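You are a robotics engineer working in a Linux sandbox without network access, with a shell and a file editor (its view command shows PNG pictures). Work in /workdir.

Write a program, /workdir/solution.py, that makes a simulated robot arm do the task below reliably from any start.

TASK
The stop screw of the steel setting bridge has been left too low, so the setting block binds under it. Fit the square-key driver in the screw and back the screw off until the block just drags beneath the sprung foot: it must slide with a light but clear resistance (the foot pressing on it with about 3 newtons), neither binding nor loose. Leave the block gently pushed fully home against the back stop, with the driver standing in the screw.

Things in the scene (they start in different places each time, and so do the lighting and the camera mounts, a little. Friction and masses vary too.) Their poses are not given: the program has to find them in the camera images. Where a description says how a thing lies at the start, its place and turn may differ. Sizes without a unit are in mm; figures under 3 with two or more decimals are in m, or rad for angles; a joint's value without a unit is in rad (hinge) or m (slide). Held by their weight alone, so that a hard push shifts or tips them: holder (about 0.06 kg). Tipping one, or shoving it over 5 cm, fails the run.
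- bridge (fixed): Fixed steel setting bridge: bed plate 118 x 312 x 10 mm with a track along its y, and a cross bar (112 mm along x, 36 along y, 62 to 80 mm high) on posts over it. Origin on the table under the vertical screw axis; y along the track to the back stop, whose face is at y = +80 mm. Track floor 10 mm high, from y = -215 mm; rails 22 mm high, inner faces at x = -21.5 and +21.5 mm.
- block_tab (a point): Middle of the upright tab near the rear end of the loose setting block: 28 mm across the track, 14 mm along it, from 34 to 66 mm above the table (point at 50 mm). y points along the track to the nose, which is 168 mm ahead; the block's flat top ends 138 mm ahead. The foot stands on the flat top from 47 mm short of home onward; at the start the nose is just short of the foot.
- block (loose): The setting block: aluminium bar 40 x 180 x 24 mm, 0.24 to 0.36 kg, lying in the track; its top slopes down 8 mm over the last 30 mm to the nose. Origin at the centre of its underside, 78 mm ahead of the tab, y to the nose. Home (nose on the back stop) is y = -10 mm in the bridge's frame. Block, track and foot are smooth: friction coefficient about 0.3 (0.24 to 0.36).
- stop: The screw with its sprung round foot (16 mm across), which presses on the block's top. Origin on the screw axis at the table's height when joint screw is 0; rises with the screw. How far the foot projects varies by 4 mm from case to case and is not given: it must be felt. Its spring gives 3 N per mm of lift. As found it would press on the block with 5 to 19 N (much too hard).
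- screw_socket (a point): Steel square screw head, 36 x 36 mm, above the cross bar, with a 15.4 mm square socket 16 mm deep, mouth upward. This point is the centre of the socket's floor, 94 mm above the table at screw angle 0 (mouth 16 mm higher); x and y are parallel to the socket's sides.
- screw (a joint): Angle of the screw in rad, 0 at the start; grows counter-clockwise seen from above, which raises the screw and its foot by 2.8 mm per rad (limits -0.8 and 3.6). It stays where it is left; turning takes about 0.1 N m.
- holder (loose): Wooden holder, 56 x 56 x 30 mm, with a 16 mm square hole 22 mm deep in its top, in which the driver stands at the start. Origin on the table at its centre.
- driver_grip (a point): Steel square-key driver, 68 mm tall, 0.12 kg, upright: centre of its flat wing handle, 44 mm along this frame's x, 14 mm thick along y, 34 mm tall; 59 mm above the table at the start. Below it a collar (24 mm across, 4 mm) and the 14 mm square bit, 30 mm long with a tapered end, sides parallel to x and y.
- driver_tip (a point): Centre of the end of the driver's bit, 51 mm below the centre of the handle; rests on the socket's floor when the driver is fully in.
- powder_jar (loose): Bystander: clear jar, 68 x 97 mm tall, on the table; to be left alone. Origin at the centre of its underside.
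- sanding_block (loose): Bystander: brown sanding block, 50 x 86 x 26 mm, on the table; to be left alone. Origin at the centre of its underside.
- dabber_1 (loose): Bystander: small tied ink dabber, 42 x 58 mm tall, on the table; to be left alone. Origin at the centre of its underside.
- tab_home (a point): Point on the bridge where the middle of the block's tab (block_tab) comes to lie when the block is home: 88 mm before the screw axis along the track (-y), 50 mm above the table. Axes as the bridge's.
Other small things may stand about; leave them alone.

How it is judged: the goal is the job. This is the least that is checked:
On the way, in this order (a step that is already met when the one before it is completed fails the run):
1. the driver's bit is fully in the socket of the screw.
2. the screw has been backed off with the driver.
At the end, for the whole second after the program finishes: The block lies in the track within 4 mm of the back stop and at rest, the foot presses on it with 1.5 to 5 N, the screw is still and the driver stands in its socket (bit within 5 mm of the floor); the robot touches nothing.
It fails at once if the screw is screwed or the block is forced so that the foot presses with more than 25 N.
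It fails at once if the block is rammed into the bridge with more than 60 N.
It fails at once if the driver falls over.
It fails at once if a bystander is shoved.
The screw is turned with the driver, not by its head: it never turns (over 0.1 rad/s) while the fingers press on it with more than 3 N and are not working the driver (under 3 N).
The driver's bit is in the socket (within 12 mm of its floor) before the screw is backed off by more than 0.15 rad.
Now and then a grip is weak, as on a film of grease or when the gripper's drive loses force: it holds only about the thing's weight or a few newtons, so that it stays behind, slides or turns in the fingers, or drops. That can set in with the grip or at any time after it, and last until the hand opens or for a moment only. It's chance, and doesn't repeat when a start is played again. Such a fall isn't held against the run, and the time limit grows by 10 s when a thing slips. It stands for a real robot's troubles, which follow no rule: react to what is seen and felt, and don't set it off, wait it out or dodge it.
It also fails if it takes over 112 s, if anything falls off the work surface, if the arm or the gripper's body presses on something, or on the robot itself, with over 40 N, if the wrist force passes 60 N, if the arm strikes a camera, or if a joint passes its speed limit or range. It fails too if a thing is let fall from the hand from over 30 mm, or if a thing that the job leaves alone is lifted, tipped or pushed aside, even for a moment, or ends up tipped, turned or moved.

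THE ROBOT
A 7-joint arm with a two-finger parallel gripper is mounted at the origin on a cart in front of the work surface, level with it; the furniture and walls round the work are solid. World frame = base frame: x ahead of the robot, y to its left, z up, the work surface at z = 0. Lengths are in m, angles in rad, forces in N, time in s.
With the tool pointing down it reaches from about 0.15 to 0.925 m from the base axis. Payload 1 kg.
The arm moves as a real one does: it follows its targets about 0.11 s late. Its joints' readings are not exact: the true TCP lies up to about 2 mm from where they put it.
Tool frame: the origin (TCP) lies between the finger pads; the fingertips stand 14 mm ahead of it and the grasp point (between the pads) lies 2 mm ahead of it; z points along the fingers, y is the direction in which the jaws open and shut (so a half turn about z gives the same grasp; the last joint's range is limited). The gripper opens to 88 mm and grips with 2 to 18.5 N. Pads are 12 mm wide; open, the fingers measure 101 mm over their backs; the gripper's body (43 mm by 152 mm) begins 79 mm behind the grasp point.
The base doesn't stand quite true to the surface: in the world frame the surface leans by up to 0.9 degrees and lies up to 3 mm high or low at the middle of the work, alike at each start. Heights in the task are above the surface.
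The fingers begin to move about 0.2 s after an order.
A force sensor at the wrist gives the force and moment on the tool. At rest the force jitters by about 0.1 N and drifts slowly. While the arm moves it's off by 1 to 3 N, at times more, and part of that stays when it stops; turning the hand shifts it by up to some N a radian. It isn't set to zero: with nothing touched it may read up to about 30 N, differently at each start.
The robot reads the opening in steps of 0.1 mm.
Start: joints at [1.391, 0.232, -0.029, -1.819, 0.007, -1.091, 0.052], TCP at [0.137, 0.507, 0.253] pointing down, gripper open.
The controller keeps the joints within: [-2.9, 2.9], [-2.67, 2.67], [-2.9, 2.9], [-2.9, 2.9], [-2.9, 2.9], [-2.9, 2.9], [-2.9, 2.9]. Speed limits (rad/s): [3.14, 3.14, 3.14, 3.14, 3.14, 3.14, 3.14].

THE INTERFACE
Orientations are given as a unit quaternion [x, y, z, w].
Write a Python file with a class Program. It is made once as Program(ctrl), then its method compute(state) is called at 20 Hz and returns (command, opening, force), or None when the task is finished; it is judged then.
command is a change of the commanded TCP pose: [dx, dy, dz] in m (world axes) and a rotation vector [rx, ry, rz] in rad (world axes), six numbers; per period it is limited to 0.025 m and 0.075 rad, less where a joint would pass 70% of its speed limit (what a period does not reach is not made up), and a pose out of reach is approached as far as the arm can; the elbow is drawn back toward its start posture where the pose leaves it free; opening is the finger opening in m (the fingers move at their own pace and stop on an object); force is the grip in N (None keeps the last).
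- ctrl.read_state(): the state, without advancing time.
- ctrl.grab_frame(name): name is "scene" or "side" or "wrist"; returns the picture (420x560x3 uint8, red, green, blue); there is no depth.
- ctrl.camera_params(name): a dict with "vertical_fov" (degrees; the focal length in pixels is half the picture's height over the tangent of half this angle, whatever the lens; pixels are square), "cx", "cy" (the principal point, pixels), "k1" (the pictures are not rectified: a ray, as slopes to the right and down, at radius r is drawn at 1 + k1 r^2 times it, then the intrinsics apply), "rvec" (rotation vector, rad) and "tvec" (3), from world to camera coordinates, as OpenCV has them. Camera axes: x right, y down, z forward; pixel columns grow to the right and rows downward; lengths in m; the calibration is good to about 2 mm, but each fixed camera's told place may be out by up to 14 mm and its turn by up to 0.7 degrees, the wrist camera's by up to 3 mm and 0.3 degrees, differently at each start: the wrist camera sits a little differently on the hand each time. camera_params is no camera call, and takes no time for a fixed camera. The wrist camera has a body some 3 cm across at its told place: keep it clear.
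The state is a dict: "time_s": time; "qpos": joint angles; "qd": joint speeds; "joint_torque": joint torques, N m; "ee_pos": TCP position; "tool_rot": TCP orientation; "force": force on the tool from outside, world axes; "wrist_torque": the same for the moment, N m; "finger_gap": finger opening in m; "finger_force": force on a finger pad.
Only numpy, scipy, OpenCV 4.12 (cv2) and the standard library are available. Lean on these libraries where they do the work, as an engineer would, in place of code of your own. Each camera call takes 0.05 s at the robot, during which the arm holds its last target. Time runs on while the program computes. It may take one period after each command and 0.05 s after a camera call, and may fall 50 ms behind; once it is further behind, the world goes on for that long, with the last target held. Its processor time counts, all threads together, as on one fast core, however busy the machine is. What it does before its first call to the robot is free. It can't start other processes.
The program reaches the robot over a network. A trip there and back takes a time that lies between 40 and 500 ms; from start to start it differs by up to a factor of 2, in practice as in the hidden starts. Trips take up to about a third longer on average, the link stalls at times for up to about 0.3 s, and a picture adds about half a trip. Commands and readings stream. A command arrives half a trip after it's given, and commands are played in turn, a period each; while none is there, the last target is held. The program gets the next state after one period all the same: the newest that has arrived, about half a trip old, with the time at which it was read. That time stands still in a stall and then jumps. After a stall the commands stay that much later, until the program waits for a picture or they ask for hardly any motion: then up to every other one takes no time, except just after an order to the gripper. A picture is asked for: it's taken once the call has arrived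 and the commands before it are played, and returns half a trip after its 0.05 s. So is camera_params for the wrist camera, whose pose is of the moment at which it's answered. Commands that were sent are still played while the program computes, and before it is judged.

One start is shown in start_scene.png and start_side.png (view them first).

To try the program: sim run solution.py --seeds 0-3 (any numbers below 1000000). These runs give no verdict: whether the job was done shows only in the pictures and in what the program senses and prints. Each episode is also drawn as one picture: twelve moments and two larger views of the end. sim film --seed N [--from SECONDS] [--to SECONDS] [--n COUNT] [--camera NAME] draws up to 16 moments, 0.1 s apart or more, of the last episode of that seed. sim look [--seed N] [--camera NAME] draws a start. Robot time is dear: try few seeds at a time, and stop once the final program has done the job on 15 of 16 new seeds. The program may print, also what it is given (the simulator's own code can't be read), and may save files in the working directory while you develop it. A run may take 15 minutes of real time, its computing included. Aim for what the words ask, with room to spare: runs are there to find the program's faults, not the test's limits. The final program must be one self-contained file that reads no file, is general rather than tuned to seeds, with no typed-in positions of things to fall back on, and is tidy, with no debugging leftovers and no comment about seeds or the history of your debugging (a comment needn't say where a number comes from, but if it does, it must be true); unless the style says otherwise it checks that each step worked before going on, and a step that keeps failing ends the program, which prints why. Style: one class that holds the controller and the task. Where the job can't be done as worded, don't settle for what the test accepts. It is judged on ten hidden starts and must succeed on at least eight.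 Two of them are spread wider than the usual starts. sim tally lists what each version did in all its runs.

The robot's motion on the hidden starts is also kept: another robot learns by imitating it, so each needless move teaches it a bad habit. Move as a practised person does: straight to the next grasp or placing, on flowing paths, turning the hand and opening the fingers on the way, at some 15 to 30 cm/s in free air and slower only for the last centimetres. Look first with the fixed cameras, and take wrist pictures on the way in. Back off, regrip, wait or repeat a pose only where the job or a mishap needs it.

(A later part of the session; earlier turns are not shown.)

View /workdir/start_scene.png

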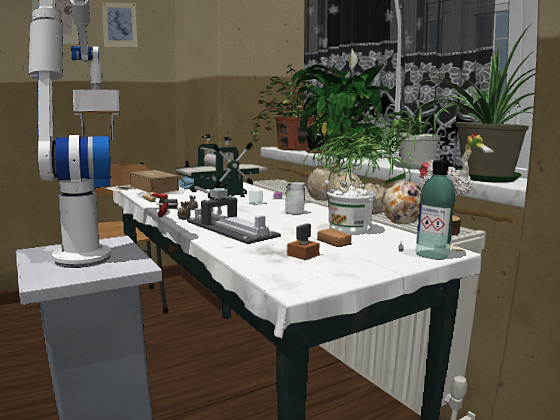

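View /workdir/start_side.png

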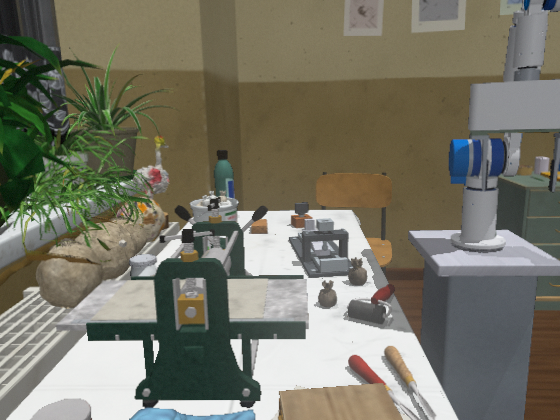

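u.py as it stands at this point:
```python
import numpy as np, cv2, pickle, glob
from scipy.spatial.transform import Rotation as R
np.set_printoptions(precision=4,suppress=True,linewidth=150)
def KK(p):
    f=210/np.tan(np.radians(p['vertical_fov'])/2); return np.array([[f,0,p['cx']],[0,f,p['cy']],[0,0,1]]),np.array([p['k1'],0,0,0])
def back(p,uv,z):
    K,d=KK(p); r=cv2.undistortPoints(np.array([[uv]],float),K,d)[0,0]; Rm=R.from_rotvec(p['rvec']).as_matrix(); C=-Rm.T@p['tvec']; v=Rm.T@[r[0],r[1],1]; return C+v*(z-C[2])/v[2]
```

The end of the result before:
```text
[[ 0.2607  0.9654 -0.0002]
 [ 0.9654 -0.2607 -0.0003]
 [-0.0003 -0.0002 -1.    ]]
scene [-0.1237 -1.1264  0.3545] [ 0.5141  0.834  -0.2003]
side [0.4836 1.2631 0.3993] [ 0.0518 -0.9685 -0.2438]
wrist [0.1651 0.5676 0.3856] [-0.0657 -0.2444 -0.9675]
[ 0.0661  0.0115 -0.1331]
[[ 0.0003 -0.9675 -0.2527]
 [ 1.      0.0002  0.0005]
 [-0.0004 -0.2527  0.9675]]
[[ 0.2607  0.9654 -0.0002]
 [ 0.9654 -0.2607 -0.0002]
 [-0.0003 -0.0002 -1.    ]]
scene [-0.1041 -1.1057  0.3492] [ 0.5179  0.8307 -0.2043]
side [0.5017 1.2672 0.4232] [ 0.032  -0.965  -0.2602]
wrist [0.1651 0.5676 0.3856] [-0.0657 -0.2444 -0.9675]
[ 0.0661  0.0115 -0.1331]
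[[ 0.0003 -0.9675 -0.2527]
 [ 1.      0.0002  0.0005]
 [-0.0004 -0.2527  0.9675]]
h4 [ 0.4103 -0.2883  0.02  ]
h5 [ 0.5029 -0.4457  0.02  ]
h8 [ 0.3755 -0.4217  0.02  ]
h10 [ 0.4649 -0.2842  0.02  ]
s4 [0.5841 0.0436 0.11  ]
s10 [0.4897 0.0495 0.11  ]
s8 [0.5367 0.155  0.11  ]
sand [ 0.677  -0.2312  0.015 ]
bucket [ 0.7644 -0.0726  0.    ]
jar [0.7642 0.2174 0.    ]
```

```bash
cd /workdir; cat > base.txt <<'E'
import numpy as np, cv2, pickle, time, os
from scipy.spatial.transform import Rotation as R
def down(yaw): return R.from_euler('z',yaw)*R.from_euler('x',np.pi)
class Base:
    def __init__(s, ctrl):
        s.c=ctrl; s.st=ctrl.read_state(); s.pos=s.st['ee_pos'].copy(); s.rot=R.from_quat(s.st['tool_rot'])
        m=s.rot.as_matrix(); s.yaw=np.arctan2(m[1,0],m[0,0]); s.gap=.088; s.grip=10
        s.log=[]; s.pics=[]; s.g=s.run(); s.tag=''
    def pic(s,n='wrist'):
        im=s.c.grab_frame(n); p=s.c.camera_params(n); s.pics.append((n,im,p,s.c.read_state(),s.tag))
    def to(s,p,yaw):
        r=down(yaw); c=np.r_[p-s.pos,(r*s.rot.inv()).as_rotvec()]; s.pos=np.array(p,float); s.rot=r; s.yaw=yaw; return c
    def move(s,p,yaw=None,v=.2,lin=False):
        yaw=s.yaw if yaw is None else yaw; p=np.array(p,float); p0=s.pos.copy(); y0=s.yaw
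        n=int(max(np.linalg.norm(p-p0)/v,abs(yaw-y0)/.75,.3)/.05)
        for i in range(1,n+1):
            u=i/n; u=u if lin else u**3*(10-15*u+6*u*u)
            yield s.to(p0+(p-p0)*u,y0+(yaw-y0)*u)
    def wait(s,t):
        for i in range(int(t/.05)): yield np.zeros(6)
    def compute(s,st):
        s.st=st; s.log.append(dict(st,cmd=s.pos.copy(),yaw=s.yaw,tag=s.tag))
        c=next(s.g,None)
        if c is None:
            pickle.dump((s.log,s.pics),open('d/%s_%d.pkl'%(s.name,os.getpid()),'wb')); print(os.getpid()); return None
        return c,s.gap,s.grip
E
cat base.txt > e1.py; cat >> e1.py <<'E'
class Program(Base):
    name='e1'
    def run(s):
        s.pic('scene'); s.pic('side')
        yield from s.move([.5,.02,.25],-np.pi/2); yield from s.wait(.4); s.pic()
        yield from s.move([.5,.02,.16]); yield from s.wait(.4); s.pic()
        yield from s.move([.5,-.1,.14]); yield from s.wait(.4); s.pic()
        yield from s.move([.45,-.3,.2]); yield from s.wait(.4); s.pic()
        yield from s.move([.45,-.35,.13],0); yield from s.wait(.4); s.pic()
        yield from s.move([.5,-.1,.16],-np.pi/2); s.gap=0; yield from s.wait(1.5); s.pic()
        for v in [.003,.006,.012,.025]:
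            s.tag='v%g'%v
            yield from s.move(s.pos+[0,.025,0],v=v,lin=True); yield from s.wait(1)
        s.tag='back'
        yield from s.move(s.pos+[0,-.04,0],v=.01,lin=True); yield from s.wait(1)
        s.tag='dn'
        yield from s.move(s.pos+[0,0,-.02],v=.01,lin=True); yield from s.wait(1)
        s.tag='turn'
        yield from s.move(s.pos,0); yield from s.wait(1); s.pic()
E
sim run e1.py --seeds 0-1
```

```text
seed 0: ran (50.83 s)
  peaks (forces smoothed over 0.04 s; joint_speed as a share of its limit): {'wrist_N': 1.16, 'joint_speed': 0.56}
  printed:
    1161
seed 1: ran (51.25 s)
  peaks (forces smoothed over 0.04 s; joint_speed as a share of its limit): {'wrist_N': 1.16, 'joint_speed': 0.56}
  printed:
    1162
seed 0 drawn, picture: /workdir/pics/film_4_0.png
seed 1 drawn, picture: /workdir/pics/film_4_1.png
2 run
```

```bash
cd /workdir; python -c "import matplotlib; print(matplotlib.__version__)"; python -c "
from u import *
for k,f in enumerate(sorted(glob.glob('d/e1*'))):
    L,P=pickle.load(open(f,'rb'))
    I=[p[1][...,::-1] for p in P]
    cv2.imwrite('m%d.png'%k,np.vstack([np.hstack(I[i:i+3]) for i in range(0,9,3)]))
"
```

View /workdir/m0.png

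View /workdir/m1.png

```text
Traceback (most recent call last):
  File "<string>", line 1, in <module>
    import matplotlib; print(matplotlib.__version__)
    ^^^^^^^^^^^^^^^^^
ModuleNotFoundError: No module named 'matplotlib'
```

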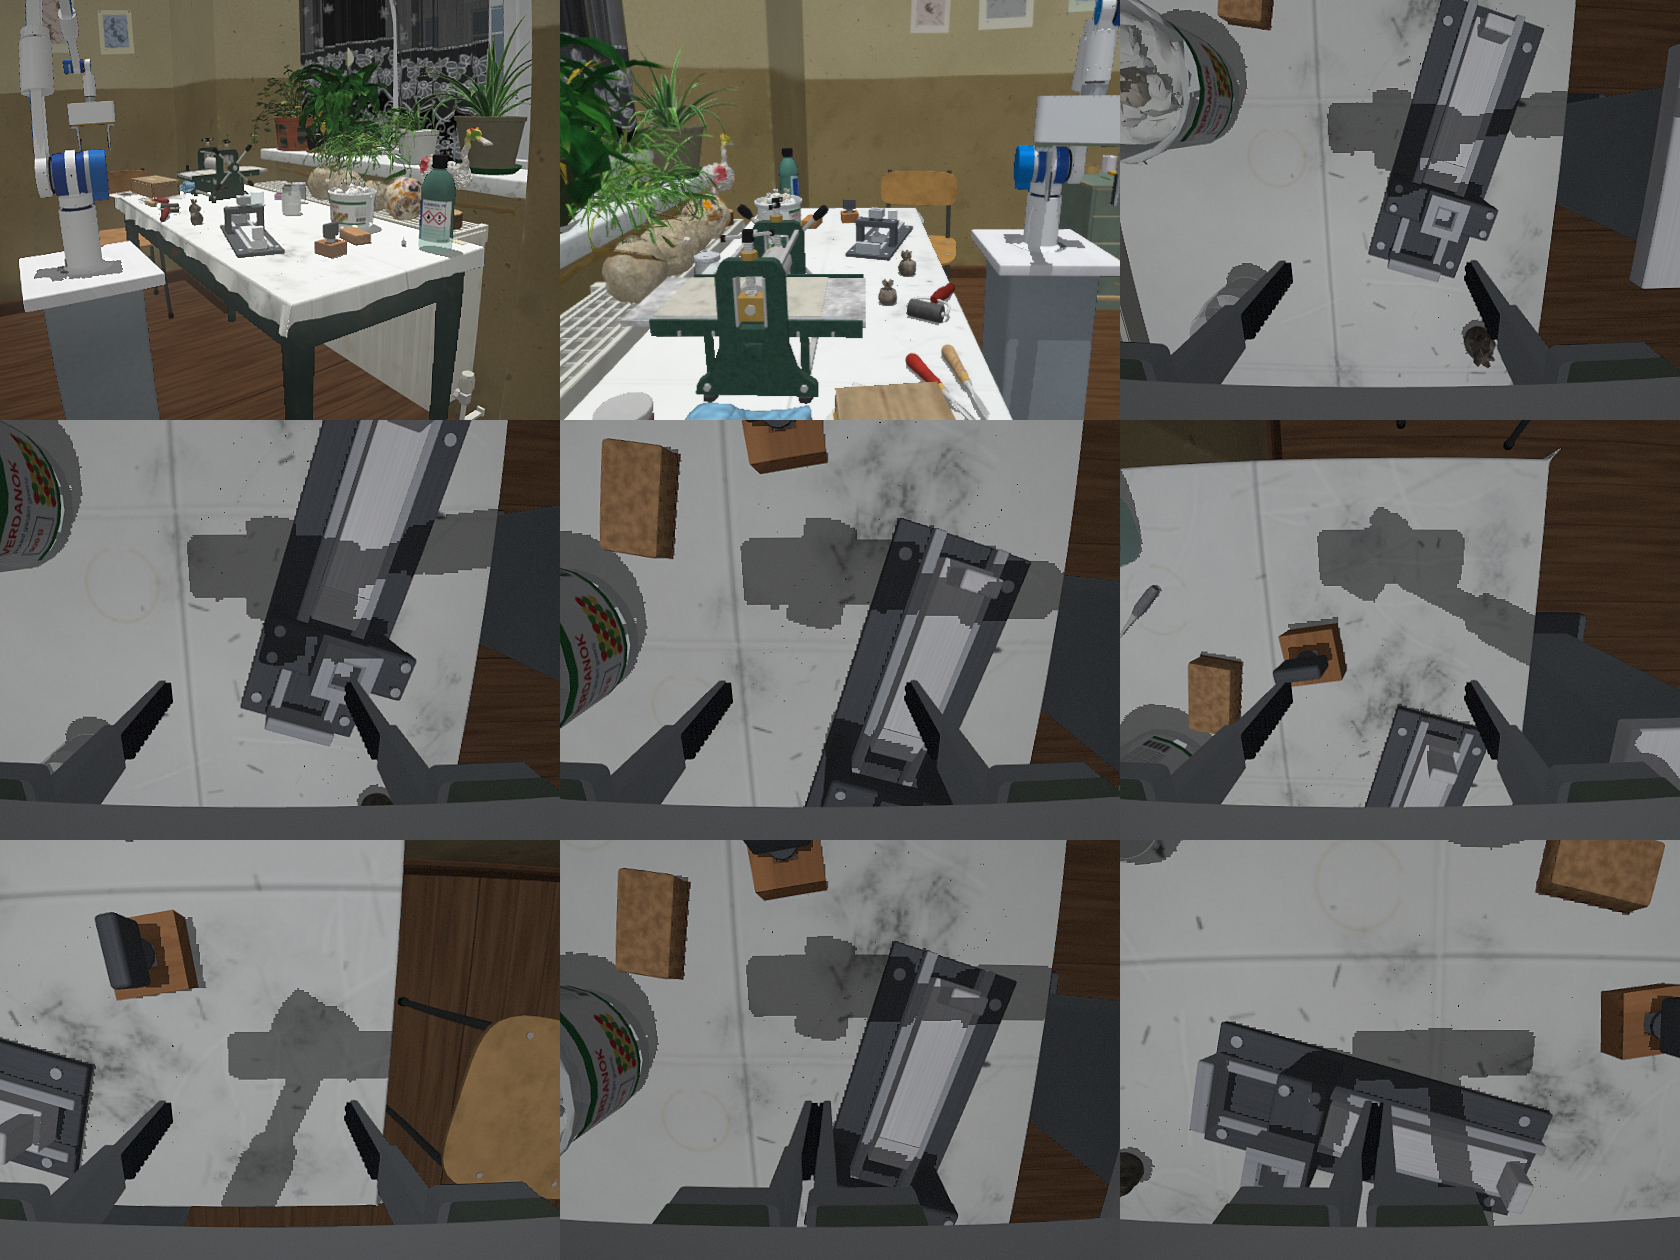

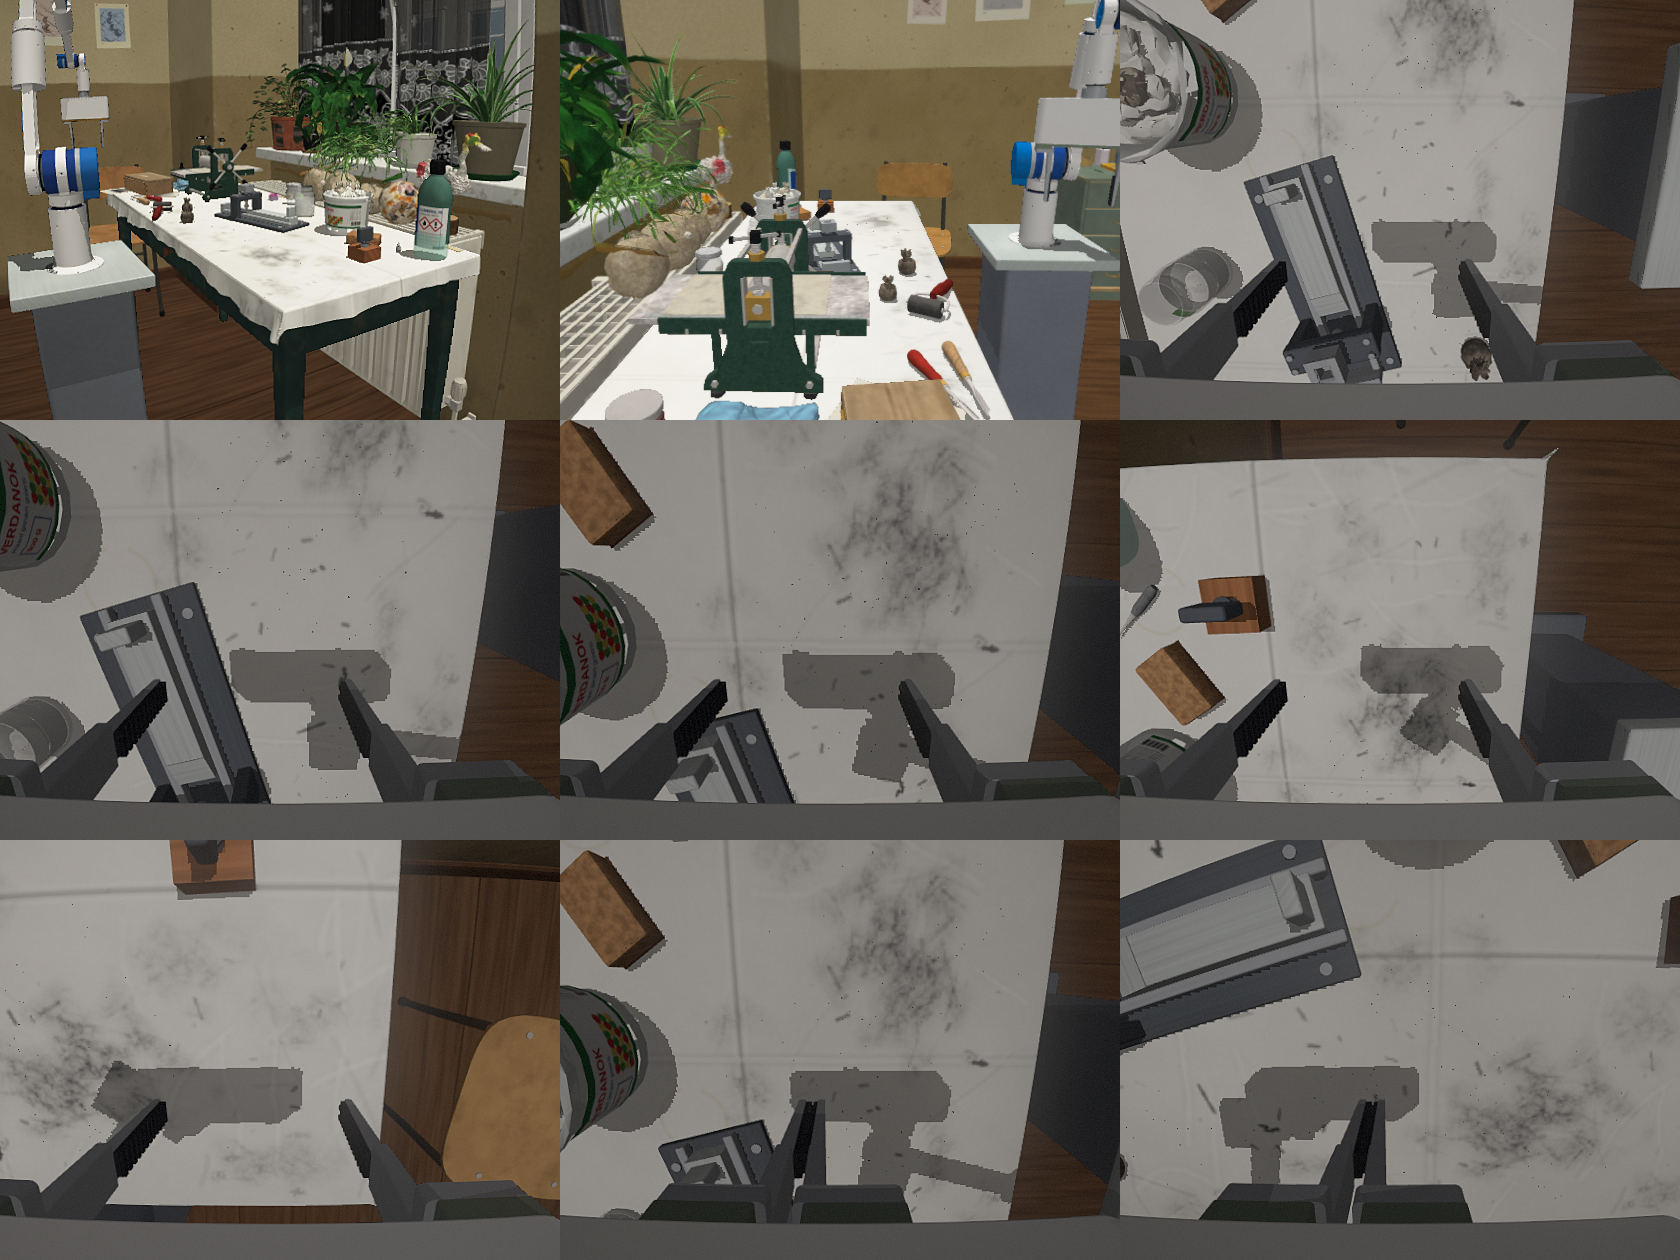

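```bash
cd /workdir; cat >> u.py <<'E'
def plot(fn,panels,W=1500,H=220):
    out=[]
    for title,x,ys in panels:
        im=np.full((H,W,3),255,np.uint8); x=np.asarray(x,float); ys=np.asarray(ys,float).reshape(len(x),-1)
        lo,hi=np.nanmin(ys),np.nanmax(ys); hi+=1e-9; x0,x1=x.min(),x.max()
        X=lambda v:60+(v-x0)/(x1-x0)*(W-70); Y=lambda v:H-20-(v-lo)/(hi-lo)*(H-40)
        def ticks(a,b,n):
            s=10**np.floor(np.log10((b-a)/n)); s*=[m for m in(1,2,5,10) if m*s>=(b-a)/n][0]; return np.arange(np.ceil(a/s)*s,b,s)
        for v in ticks(lo,hi,8): cv2.line(im,(60,int(Y(v))),(W,int(Y(v))),(225,)*3); cv2.putText(im,'%.4g'%round(v,8),(2,int(Y(v))+4),0,.4,0)
        for v in ticks(x0,x1,25): cv2.line(im,(int(X(v)),0),(int(X(v)),H-20),(225,)*3); cv2.putText(im,'%.4g'%round(v,8),(int(X(v))-10,H-5),0,.4,0)
        for k in range(ys.shape[1]): cv2.polylines(im,[np.int32(np.c_[X(x),Y(ys[:,k])]*16)],False,[(0,0,220),(0,150,0),(220,0,0),(0,0,0),(200,0,200),(0,160,200),(150,150,0)][k%7],1,cv2.LINE_AA,4)
        cv2.putText(im,title,(70,14),0,.5,0); out.append(im)
    cv2.imwrite(fn,np.vstack(out))
def col(L,k): return np.array([l[k] for l in L])
E
python -c "
from u import *
pp=[];Z=[]
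for k,f in enumerate(sorted(glob.glob('d/e1*'))):
    L,P=pickle.load(open(f,'rb'))
    t=col(L,'time_s');F=col(L,'force');M=col(L,'wrist_torque'); e=col(L,'ee_pos'); c=col(L,'cmd')
    m=t>t[[l['tag'] for l in L].index('v0.003')]-1
    pp+=[('F',t,F-F[0]),('F',t[m],(F-F[m][0])[m]),('M',t,M-M[0]),('err',t[m],(e-c)[m]*1000)]
    for p in P[2:]:
        st=p[3]; T=R.from_quat(st['tool_rot']).as_matrix(); q=p[2]; Rm=R.from_rotvec(q['rvec']).as_matrix(); C=-Rm.T@q['tvec']; print(st['time_s'],st['ee_pos'],T[:,2],T.T@(C-st['ee_pos'])*1000,R.from_matrix(T.T@Rm.T).as_rotvec(),st['finger_gap'])
    if k==0: Z=[P[2][1][100:300,230:430],P[3][1][160:360,230:430],P[6][1][20:220,50:250],P[4][1][80:280,290:490]]
    else: Z+=[P[2][1][140:340,100:300],P[5][1][100:300,20:220]]
plot('m0.png',pp)
Z=[cv2.resize((255*(z[...,::-1]/255)**.7).astype('uint8'),None,fx=3,fy=3,interpolation=cv2.INTER_CUBIC) for z in Z]
cv2.imwrite('m1.png',np.vstack([np.hstack(Z[:3]),np.hstack(Z[3:])]))
"
```

View /workdir/m0.png

View /workdir/m1.png

```text
5.5667 [0.5001 0.02   0.2501] [-0.0001 -0.0003 -1.    ] [  66.0853   11.4647 -133.1137] [-0.201  -0.2003  1.5613] 0.087948
7.0417 [0.5002 0.02   0.1602] [ 0.0001 -0.0003 -1.    ] [  66.0746   11.4535 -133.1126] [-0.201  -0.2003  1.5612] 0.087948
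8.7 [ 0.5003 -0.0998  0.1401] [ 0.     -0.0003 -1.    ] [  66.0806   11.4714 -133.106 ] [-0.201  -0.2002  1.5613] 0.087948
10.8417 [ 0.4502 -0.2999  0.2   ] [-0.0003 -0.0002 -1.    ] [  66.0767   11.4649 -133.1029] [-0.201  -0.2003  1.5613] 0.087948
13.975 [ 0.4502 -0.3499  0.13  ] [ 0.0004 -0.0002 -1.    ] [  66.0708   11.4555 -133.1067] [-0.201  -0.2003  1.5612] 0.087948
18.225 [ 0.5001 -0.1     0.16  ] [-0.0002 -0.0003 -1.    ] [  66.0808   11.4609 -133.1077] [-0.201  -0.2002  1.5612] 0.000504
49.425 [ 0.5001 -0.0399  0.14  ] [ 0.0003 -0.0002 -1.    ] [  66.079    11.4758 -133.111 ] [-0.201  -0.2002  1.5613] 0.000504
5.6833 [0.5001 0.02   0.2501] [-0.0001 -0.0003 -1.    ] [  66.0762   11.4629 -133.1122] [-0.201  -0.2003  1.5612] 0.087948
7.225 [0.5002 0.02   0.1602] [ 0.0001 -0.0002 -1.    ] [  66.0781   11.4629 -133.1108] [-0.201  -0.2003  1.5613] 0.087948
8.9083 [ 0.5003 -0.0998  0.1401] [-0.     -0.0003 -1.    ] [  66.0754   11.4629 -133.1045] [-0.201  -0.2003  1.5613] 0.087948
11.0667 [ 0.4502 -0.2999  0.2   ] [-0.0003 -0.0002 -1.    ] [  66.0807   11.4609 -133.1208] [-0.2009 -0.2003  1.5613] 0.087948
14.2917 [ 0.4502 -0.3499  0.13  ] [ 0.0004 -0.0002 -1.    ] [  66.0745   11.4527 -133.1069] [-0.201  -0.2003  1.5612] 0.087948
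18.6 [ 0.5001 -0.1     0.16  ] [-0.0002 -0.0003 -1.    ] [  66.0776   11.4559 -133.1133] [-0.201  -0.2003  1.5612] 0.000504
49.8333 [ 0.5001 -0.0399  0.14  ] [ 0.0003 -0.0002 -1.    ] [  66.0731   11.4702 -133.1123] [-0.201  -0.2003  1.5613] 0.000504
```

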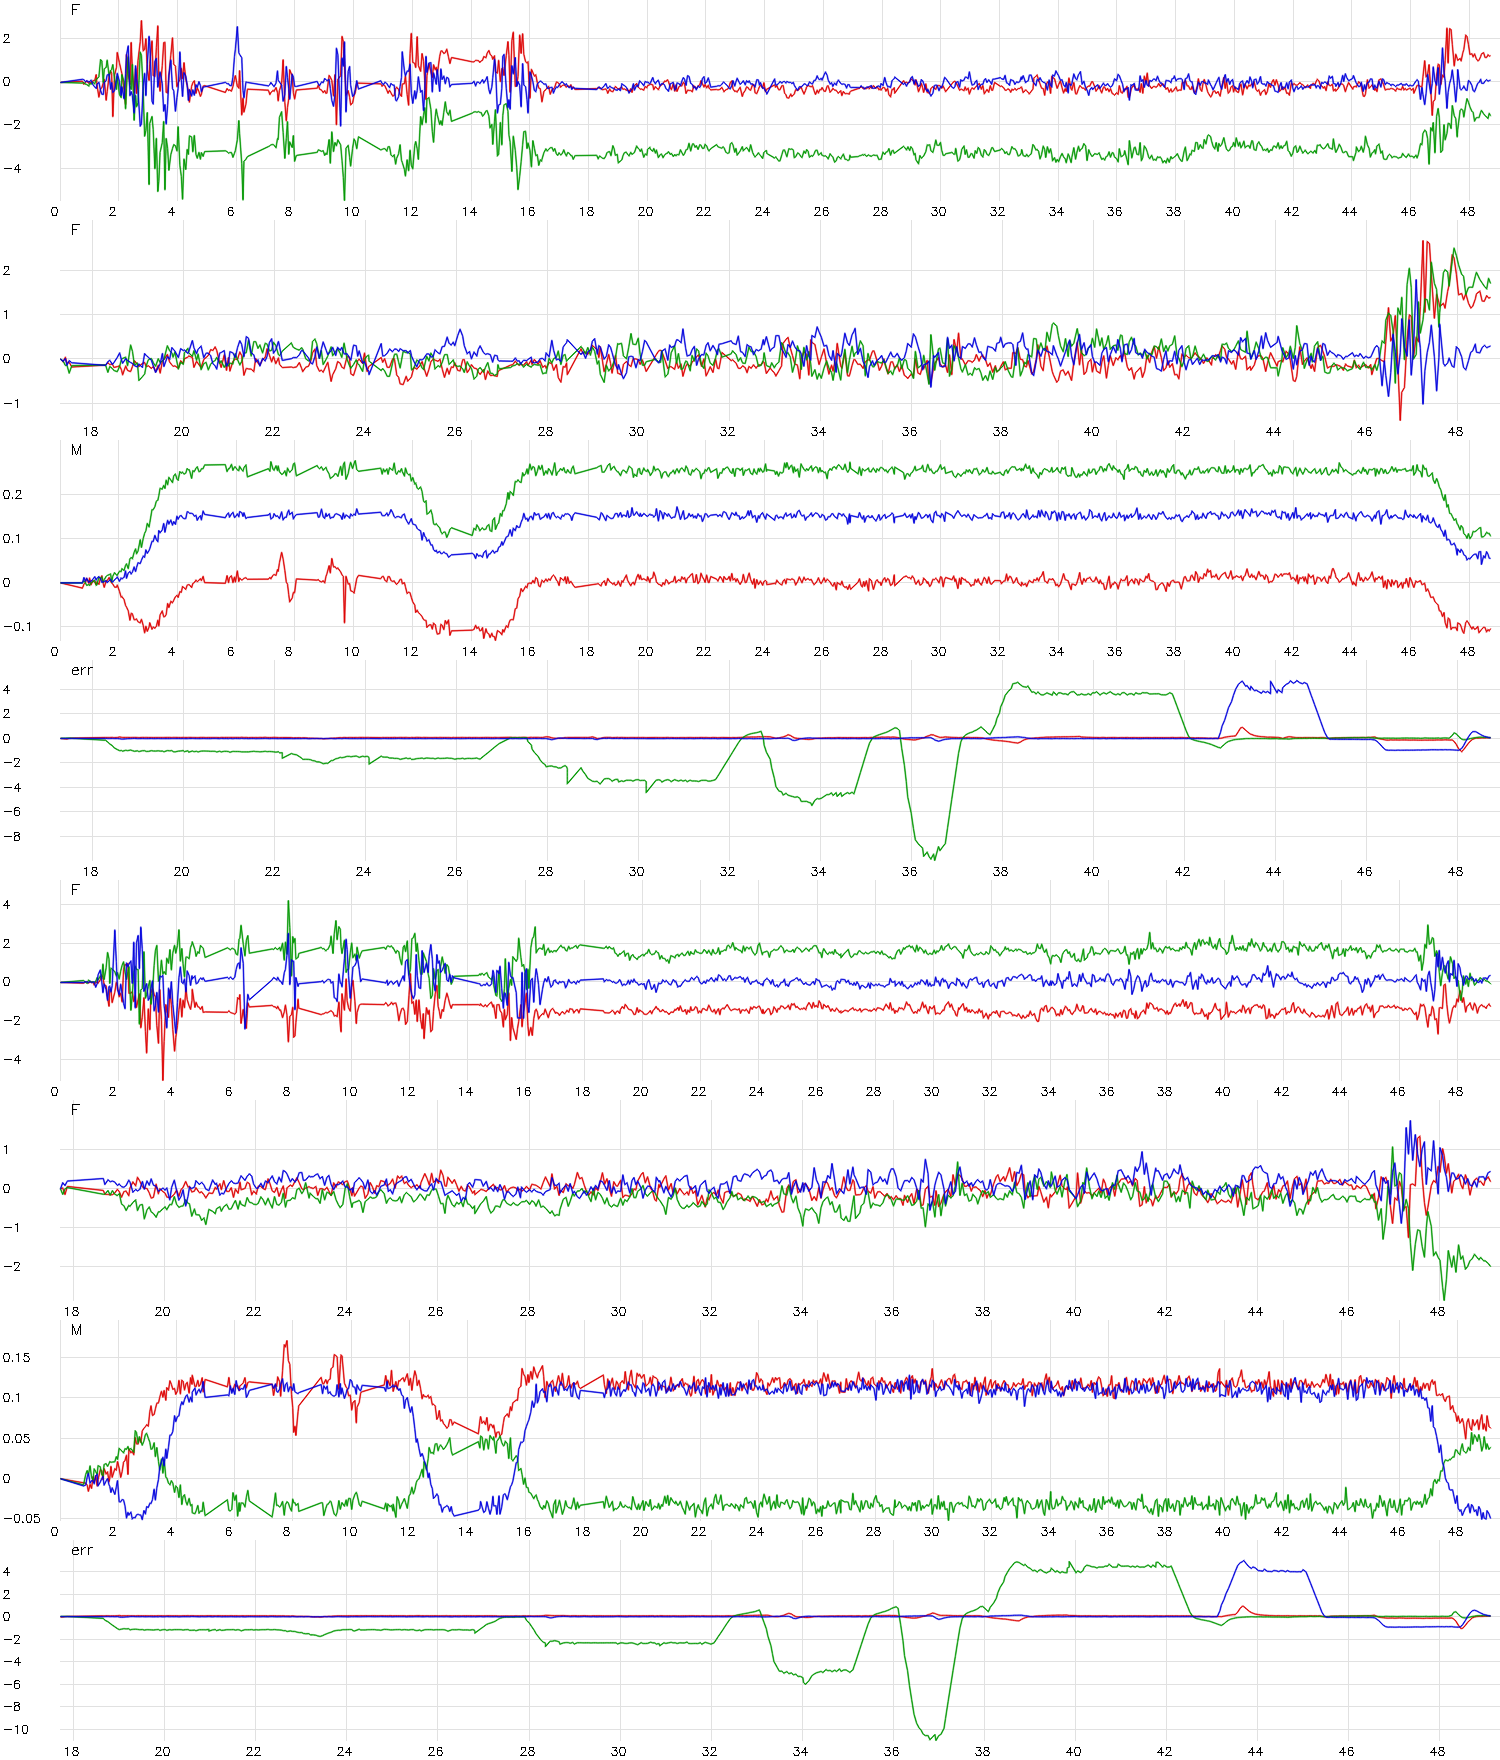

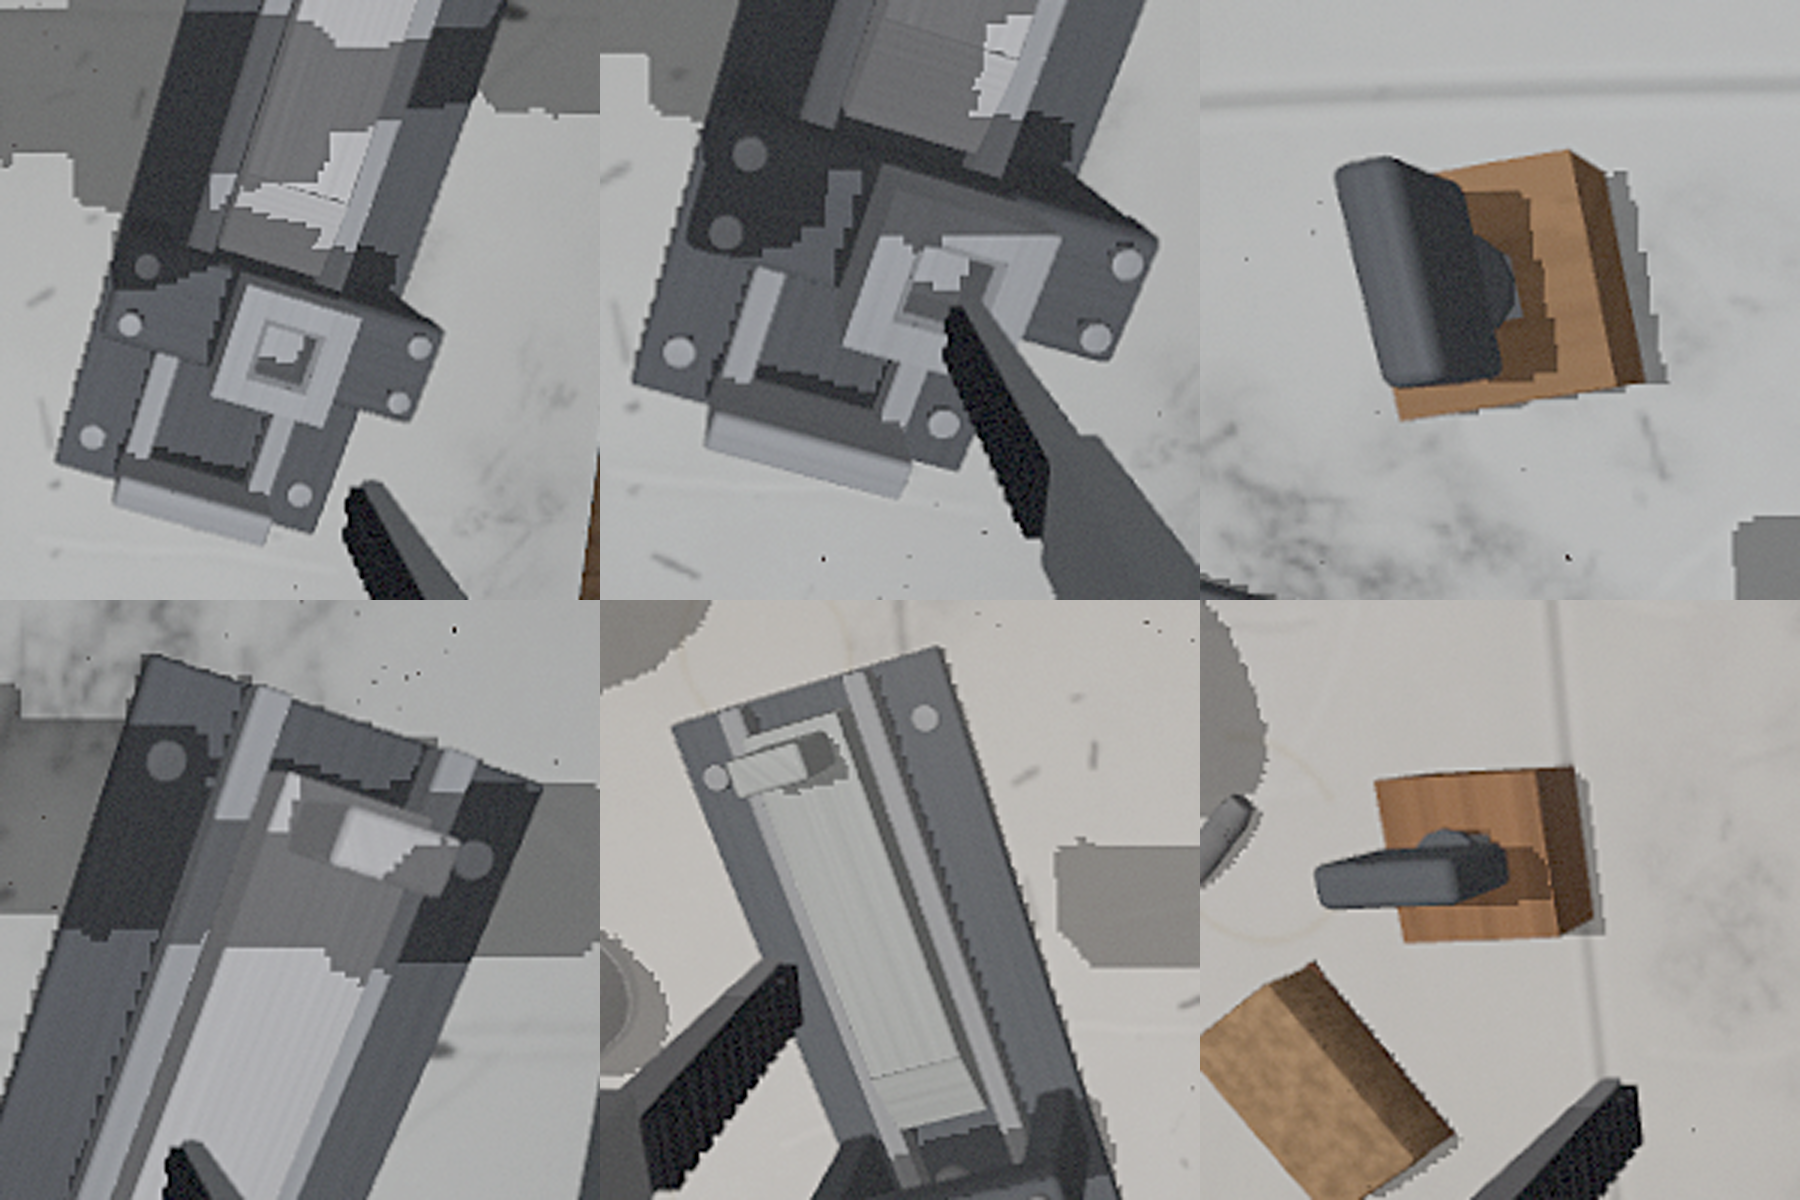

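```bash
cd /workdir; cat > g.py <<'E'
from u import *
from scipy.optimize import least_squares
L,P=pickle.load(open('d/e1_1161.pkl','rb'))
def proj(p,X):
    K,d=KK(p); return cv2.projectPoints(np.asarray(X,float),p['rvec'],p['tvec'],K,d)[0][:,0]
a=lambda u,v,x0,y0:(x0+(u+.5)/3-.5,y0+(v+.5)/3-.5)
obs=[(2,a(56,462,230,100),(59,97,10)),(2,a(314,534,230,100),(-59,97,10)),(2,a(247,284,230,100),None),
(3,a(33,382,230,160),(59,97,10)),(3,a(358,470,230,160),(-59,97,10)),(4,a(146,55,290,80),(59,-215,10)),(4,a(543,187,290,80),(-59,-215,10)),(3,a(558,240,230,160),(-56,-18,80)),(3,a(510,362,230,160),(-56,18,80))]
obs=[o for o in obs if o[2]]
def W(x,X): return R.from_rotvec(x[3:]).apply(np.array(X,float)/1000)+x[:3]
r=least_squares(lambda x:np.concatenate([proj(P[i][2],W(x,[X]))[0]-uv for i,uv,X in obs]),[.45,0,0,0,0,0]); print(r.x,r.fun)
x=r.x
def rect(i,z,x0,x1,y0,y1,s=4):
    X,Y=np.meshgrid(np.arange(x0,x1,1/s),np.arange(y0,y1,1/s)); uv=proj(P[i][2],W(x,np.c_[X.ravel(),Y.ravel(),X.ravel()*0+z])).astype('f4').reshape(*X.shape,2)
    im=cv2.remap(P[i][1][...,::-1],uv[...,0],uv[...,1],cv2.INTER_CUBIC); im=(255*(im/255)**.6).astype('uint8')
    for v in range(x0,x1,10):
        cv2.line(im,((v-x0)*s,0),((v-x0)*s,8),(0,0,255)); cv2.putText(im,str(v),((v-x0)*s-8,20),0,.35,(0,0,255))
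    for v in range(y0,y1,10):
        cv2.line(im,(0,(v-y0)*s),(8,(v-y0)*s),(0,0,255)); cv2.putText(im,str(v),(10,(v-y0)*s+3),0,.35,(0,0,255))
    return im
cv2.imwrite('m0.png',np.vstack([np.hstack([rect(3,z,-70,70,-40,110) for z in (10,22,80)]),np.hstack([rect(4,z,-70,70,-230,-120) for z in (10,22,34)]),np.hstack([rect(2,110,-70,70,-40,40),rect(2,34,-70,70,-70,10),rect(4,66,-70,70,-220,-140)])]))
E
python g.py
```

View /workdir/m0.png

```text
[ 0.444   0.0302 -0.0024 -0.0117  0.0188 -0.2831] [ 0.0526  0.0974  0.1111 -0.1936 -0.3926 -0.1275  0.1726 -0.4041 -0.0882  0.5899  0.0416 -0.0671  1.2723 -0.9282 -1.1949  0.9148]
```

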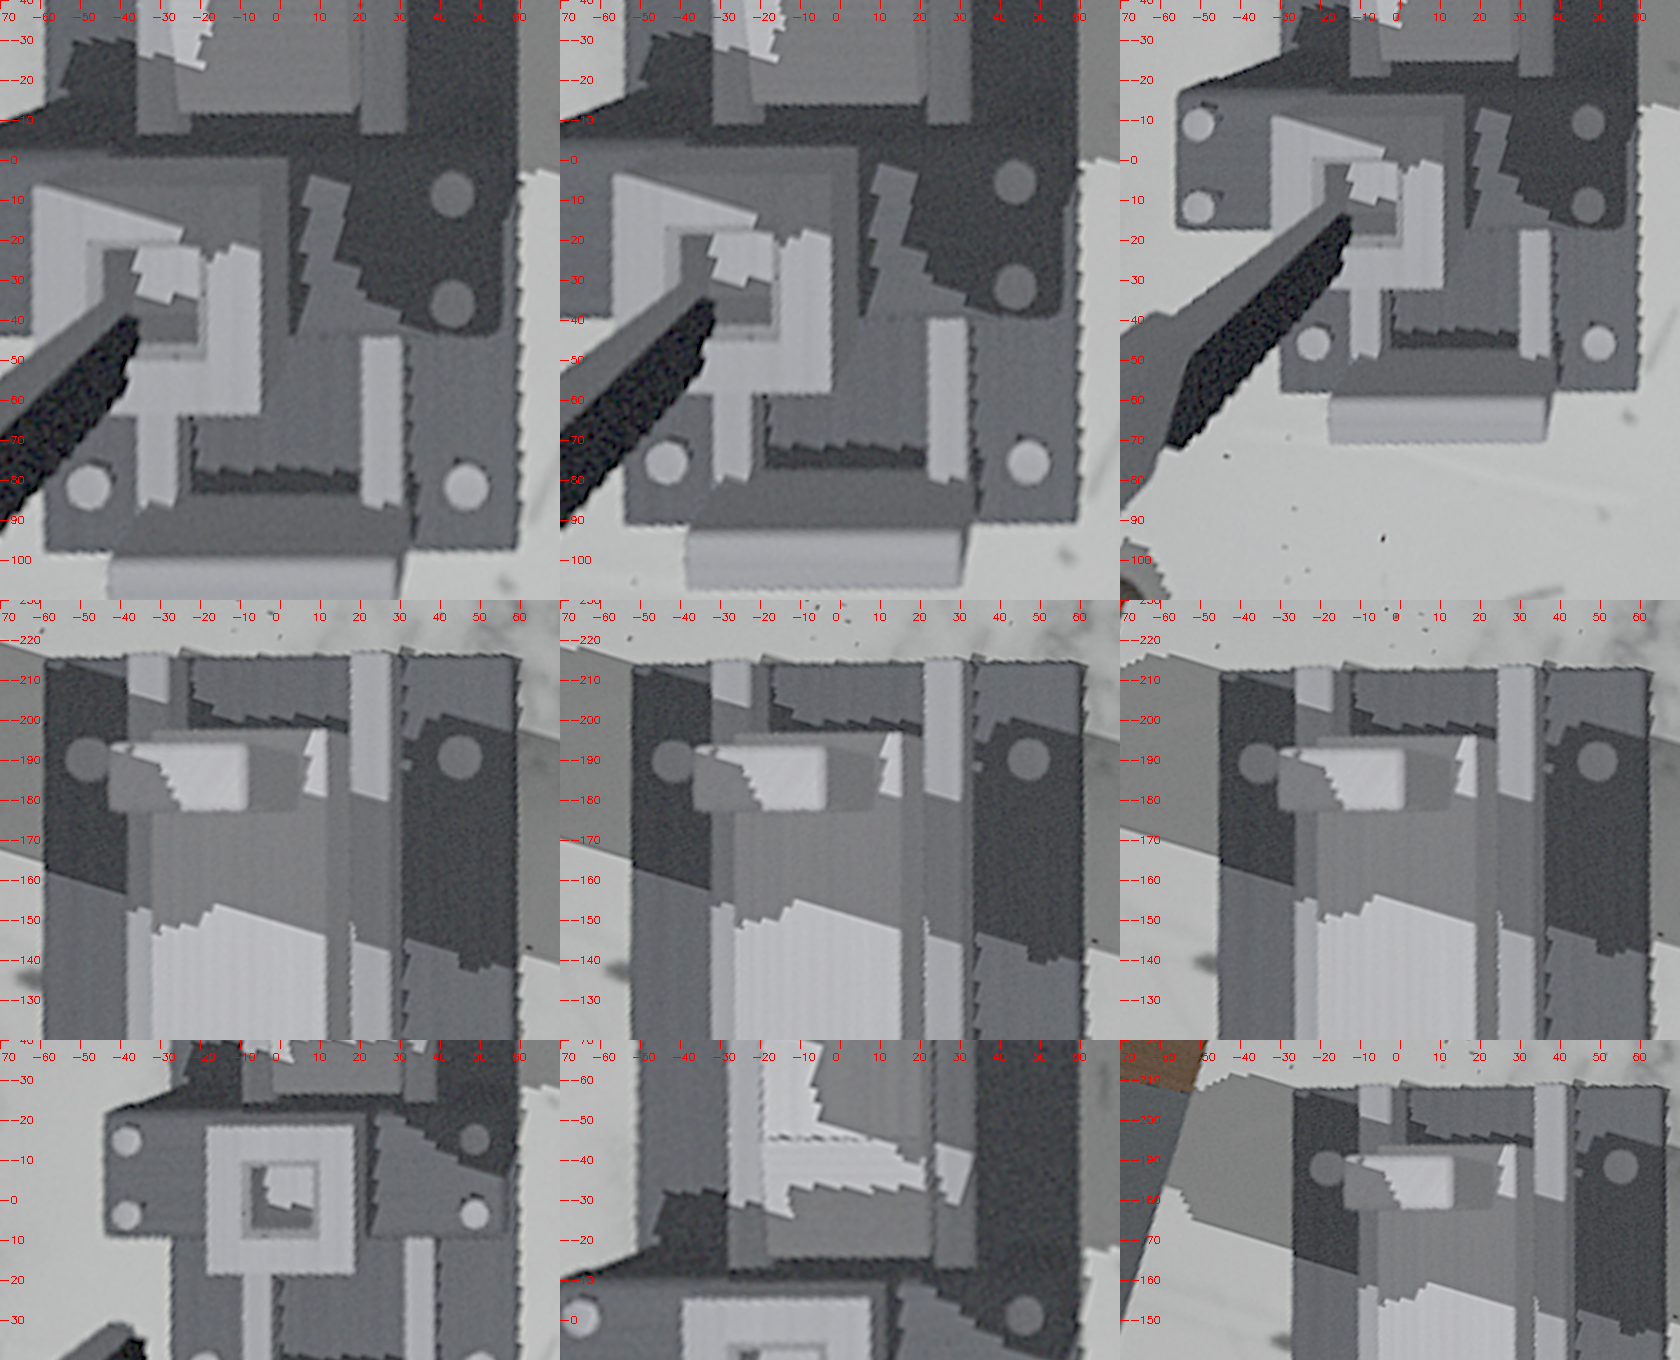

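```bash
cd /workdir; python -c "
from u import *
def proj(p,X):
    K,d=KK(p); return cv2.projectPoints(np.asarray(X,float),p['rvec'],p['tvec'],K,d)[0][:,0]
O=[]
for f,i in [('d/e1_1161.pkl',6),('d/e1_1162.pkl',4)]:
    L,P=pickle.load(open(f,'rb')); _,im,p,st,_=P[i]
    z=cv2.resize((255*(im[240:420,90:430,::-1]/255)**.6).astype('uint8'),None,fx=5,fy=5,interpolation=cv2.INTER_CUBIC)
    X=np.array([[x,y,zz] for x in(-6,6) for y in(-44,44) for zz in(14,0,-14)])/1000
    for u in proj(p,R.from_quat(st['tool_rot']).apply(X)+st['ee_pos']): cv2.circle(z,tuple(np.int32((u-[90,240]+.5)*5)),3,(0,0,255),-1)
    O.append(z)
cv2.imwrite('m0.png',np.vstack(O))
"
```

View /workdir/m0.png

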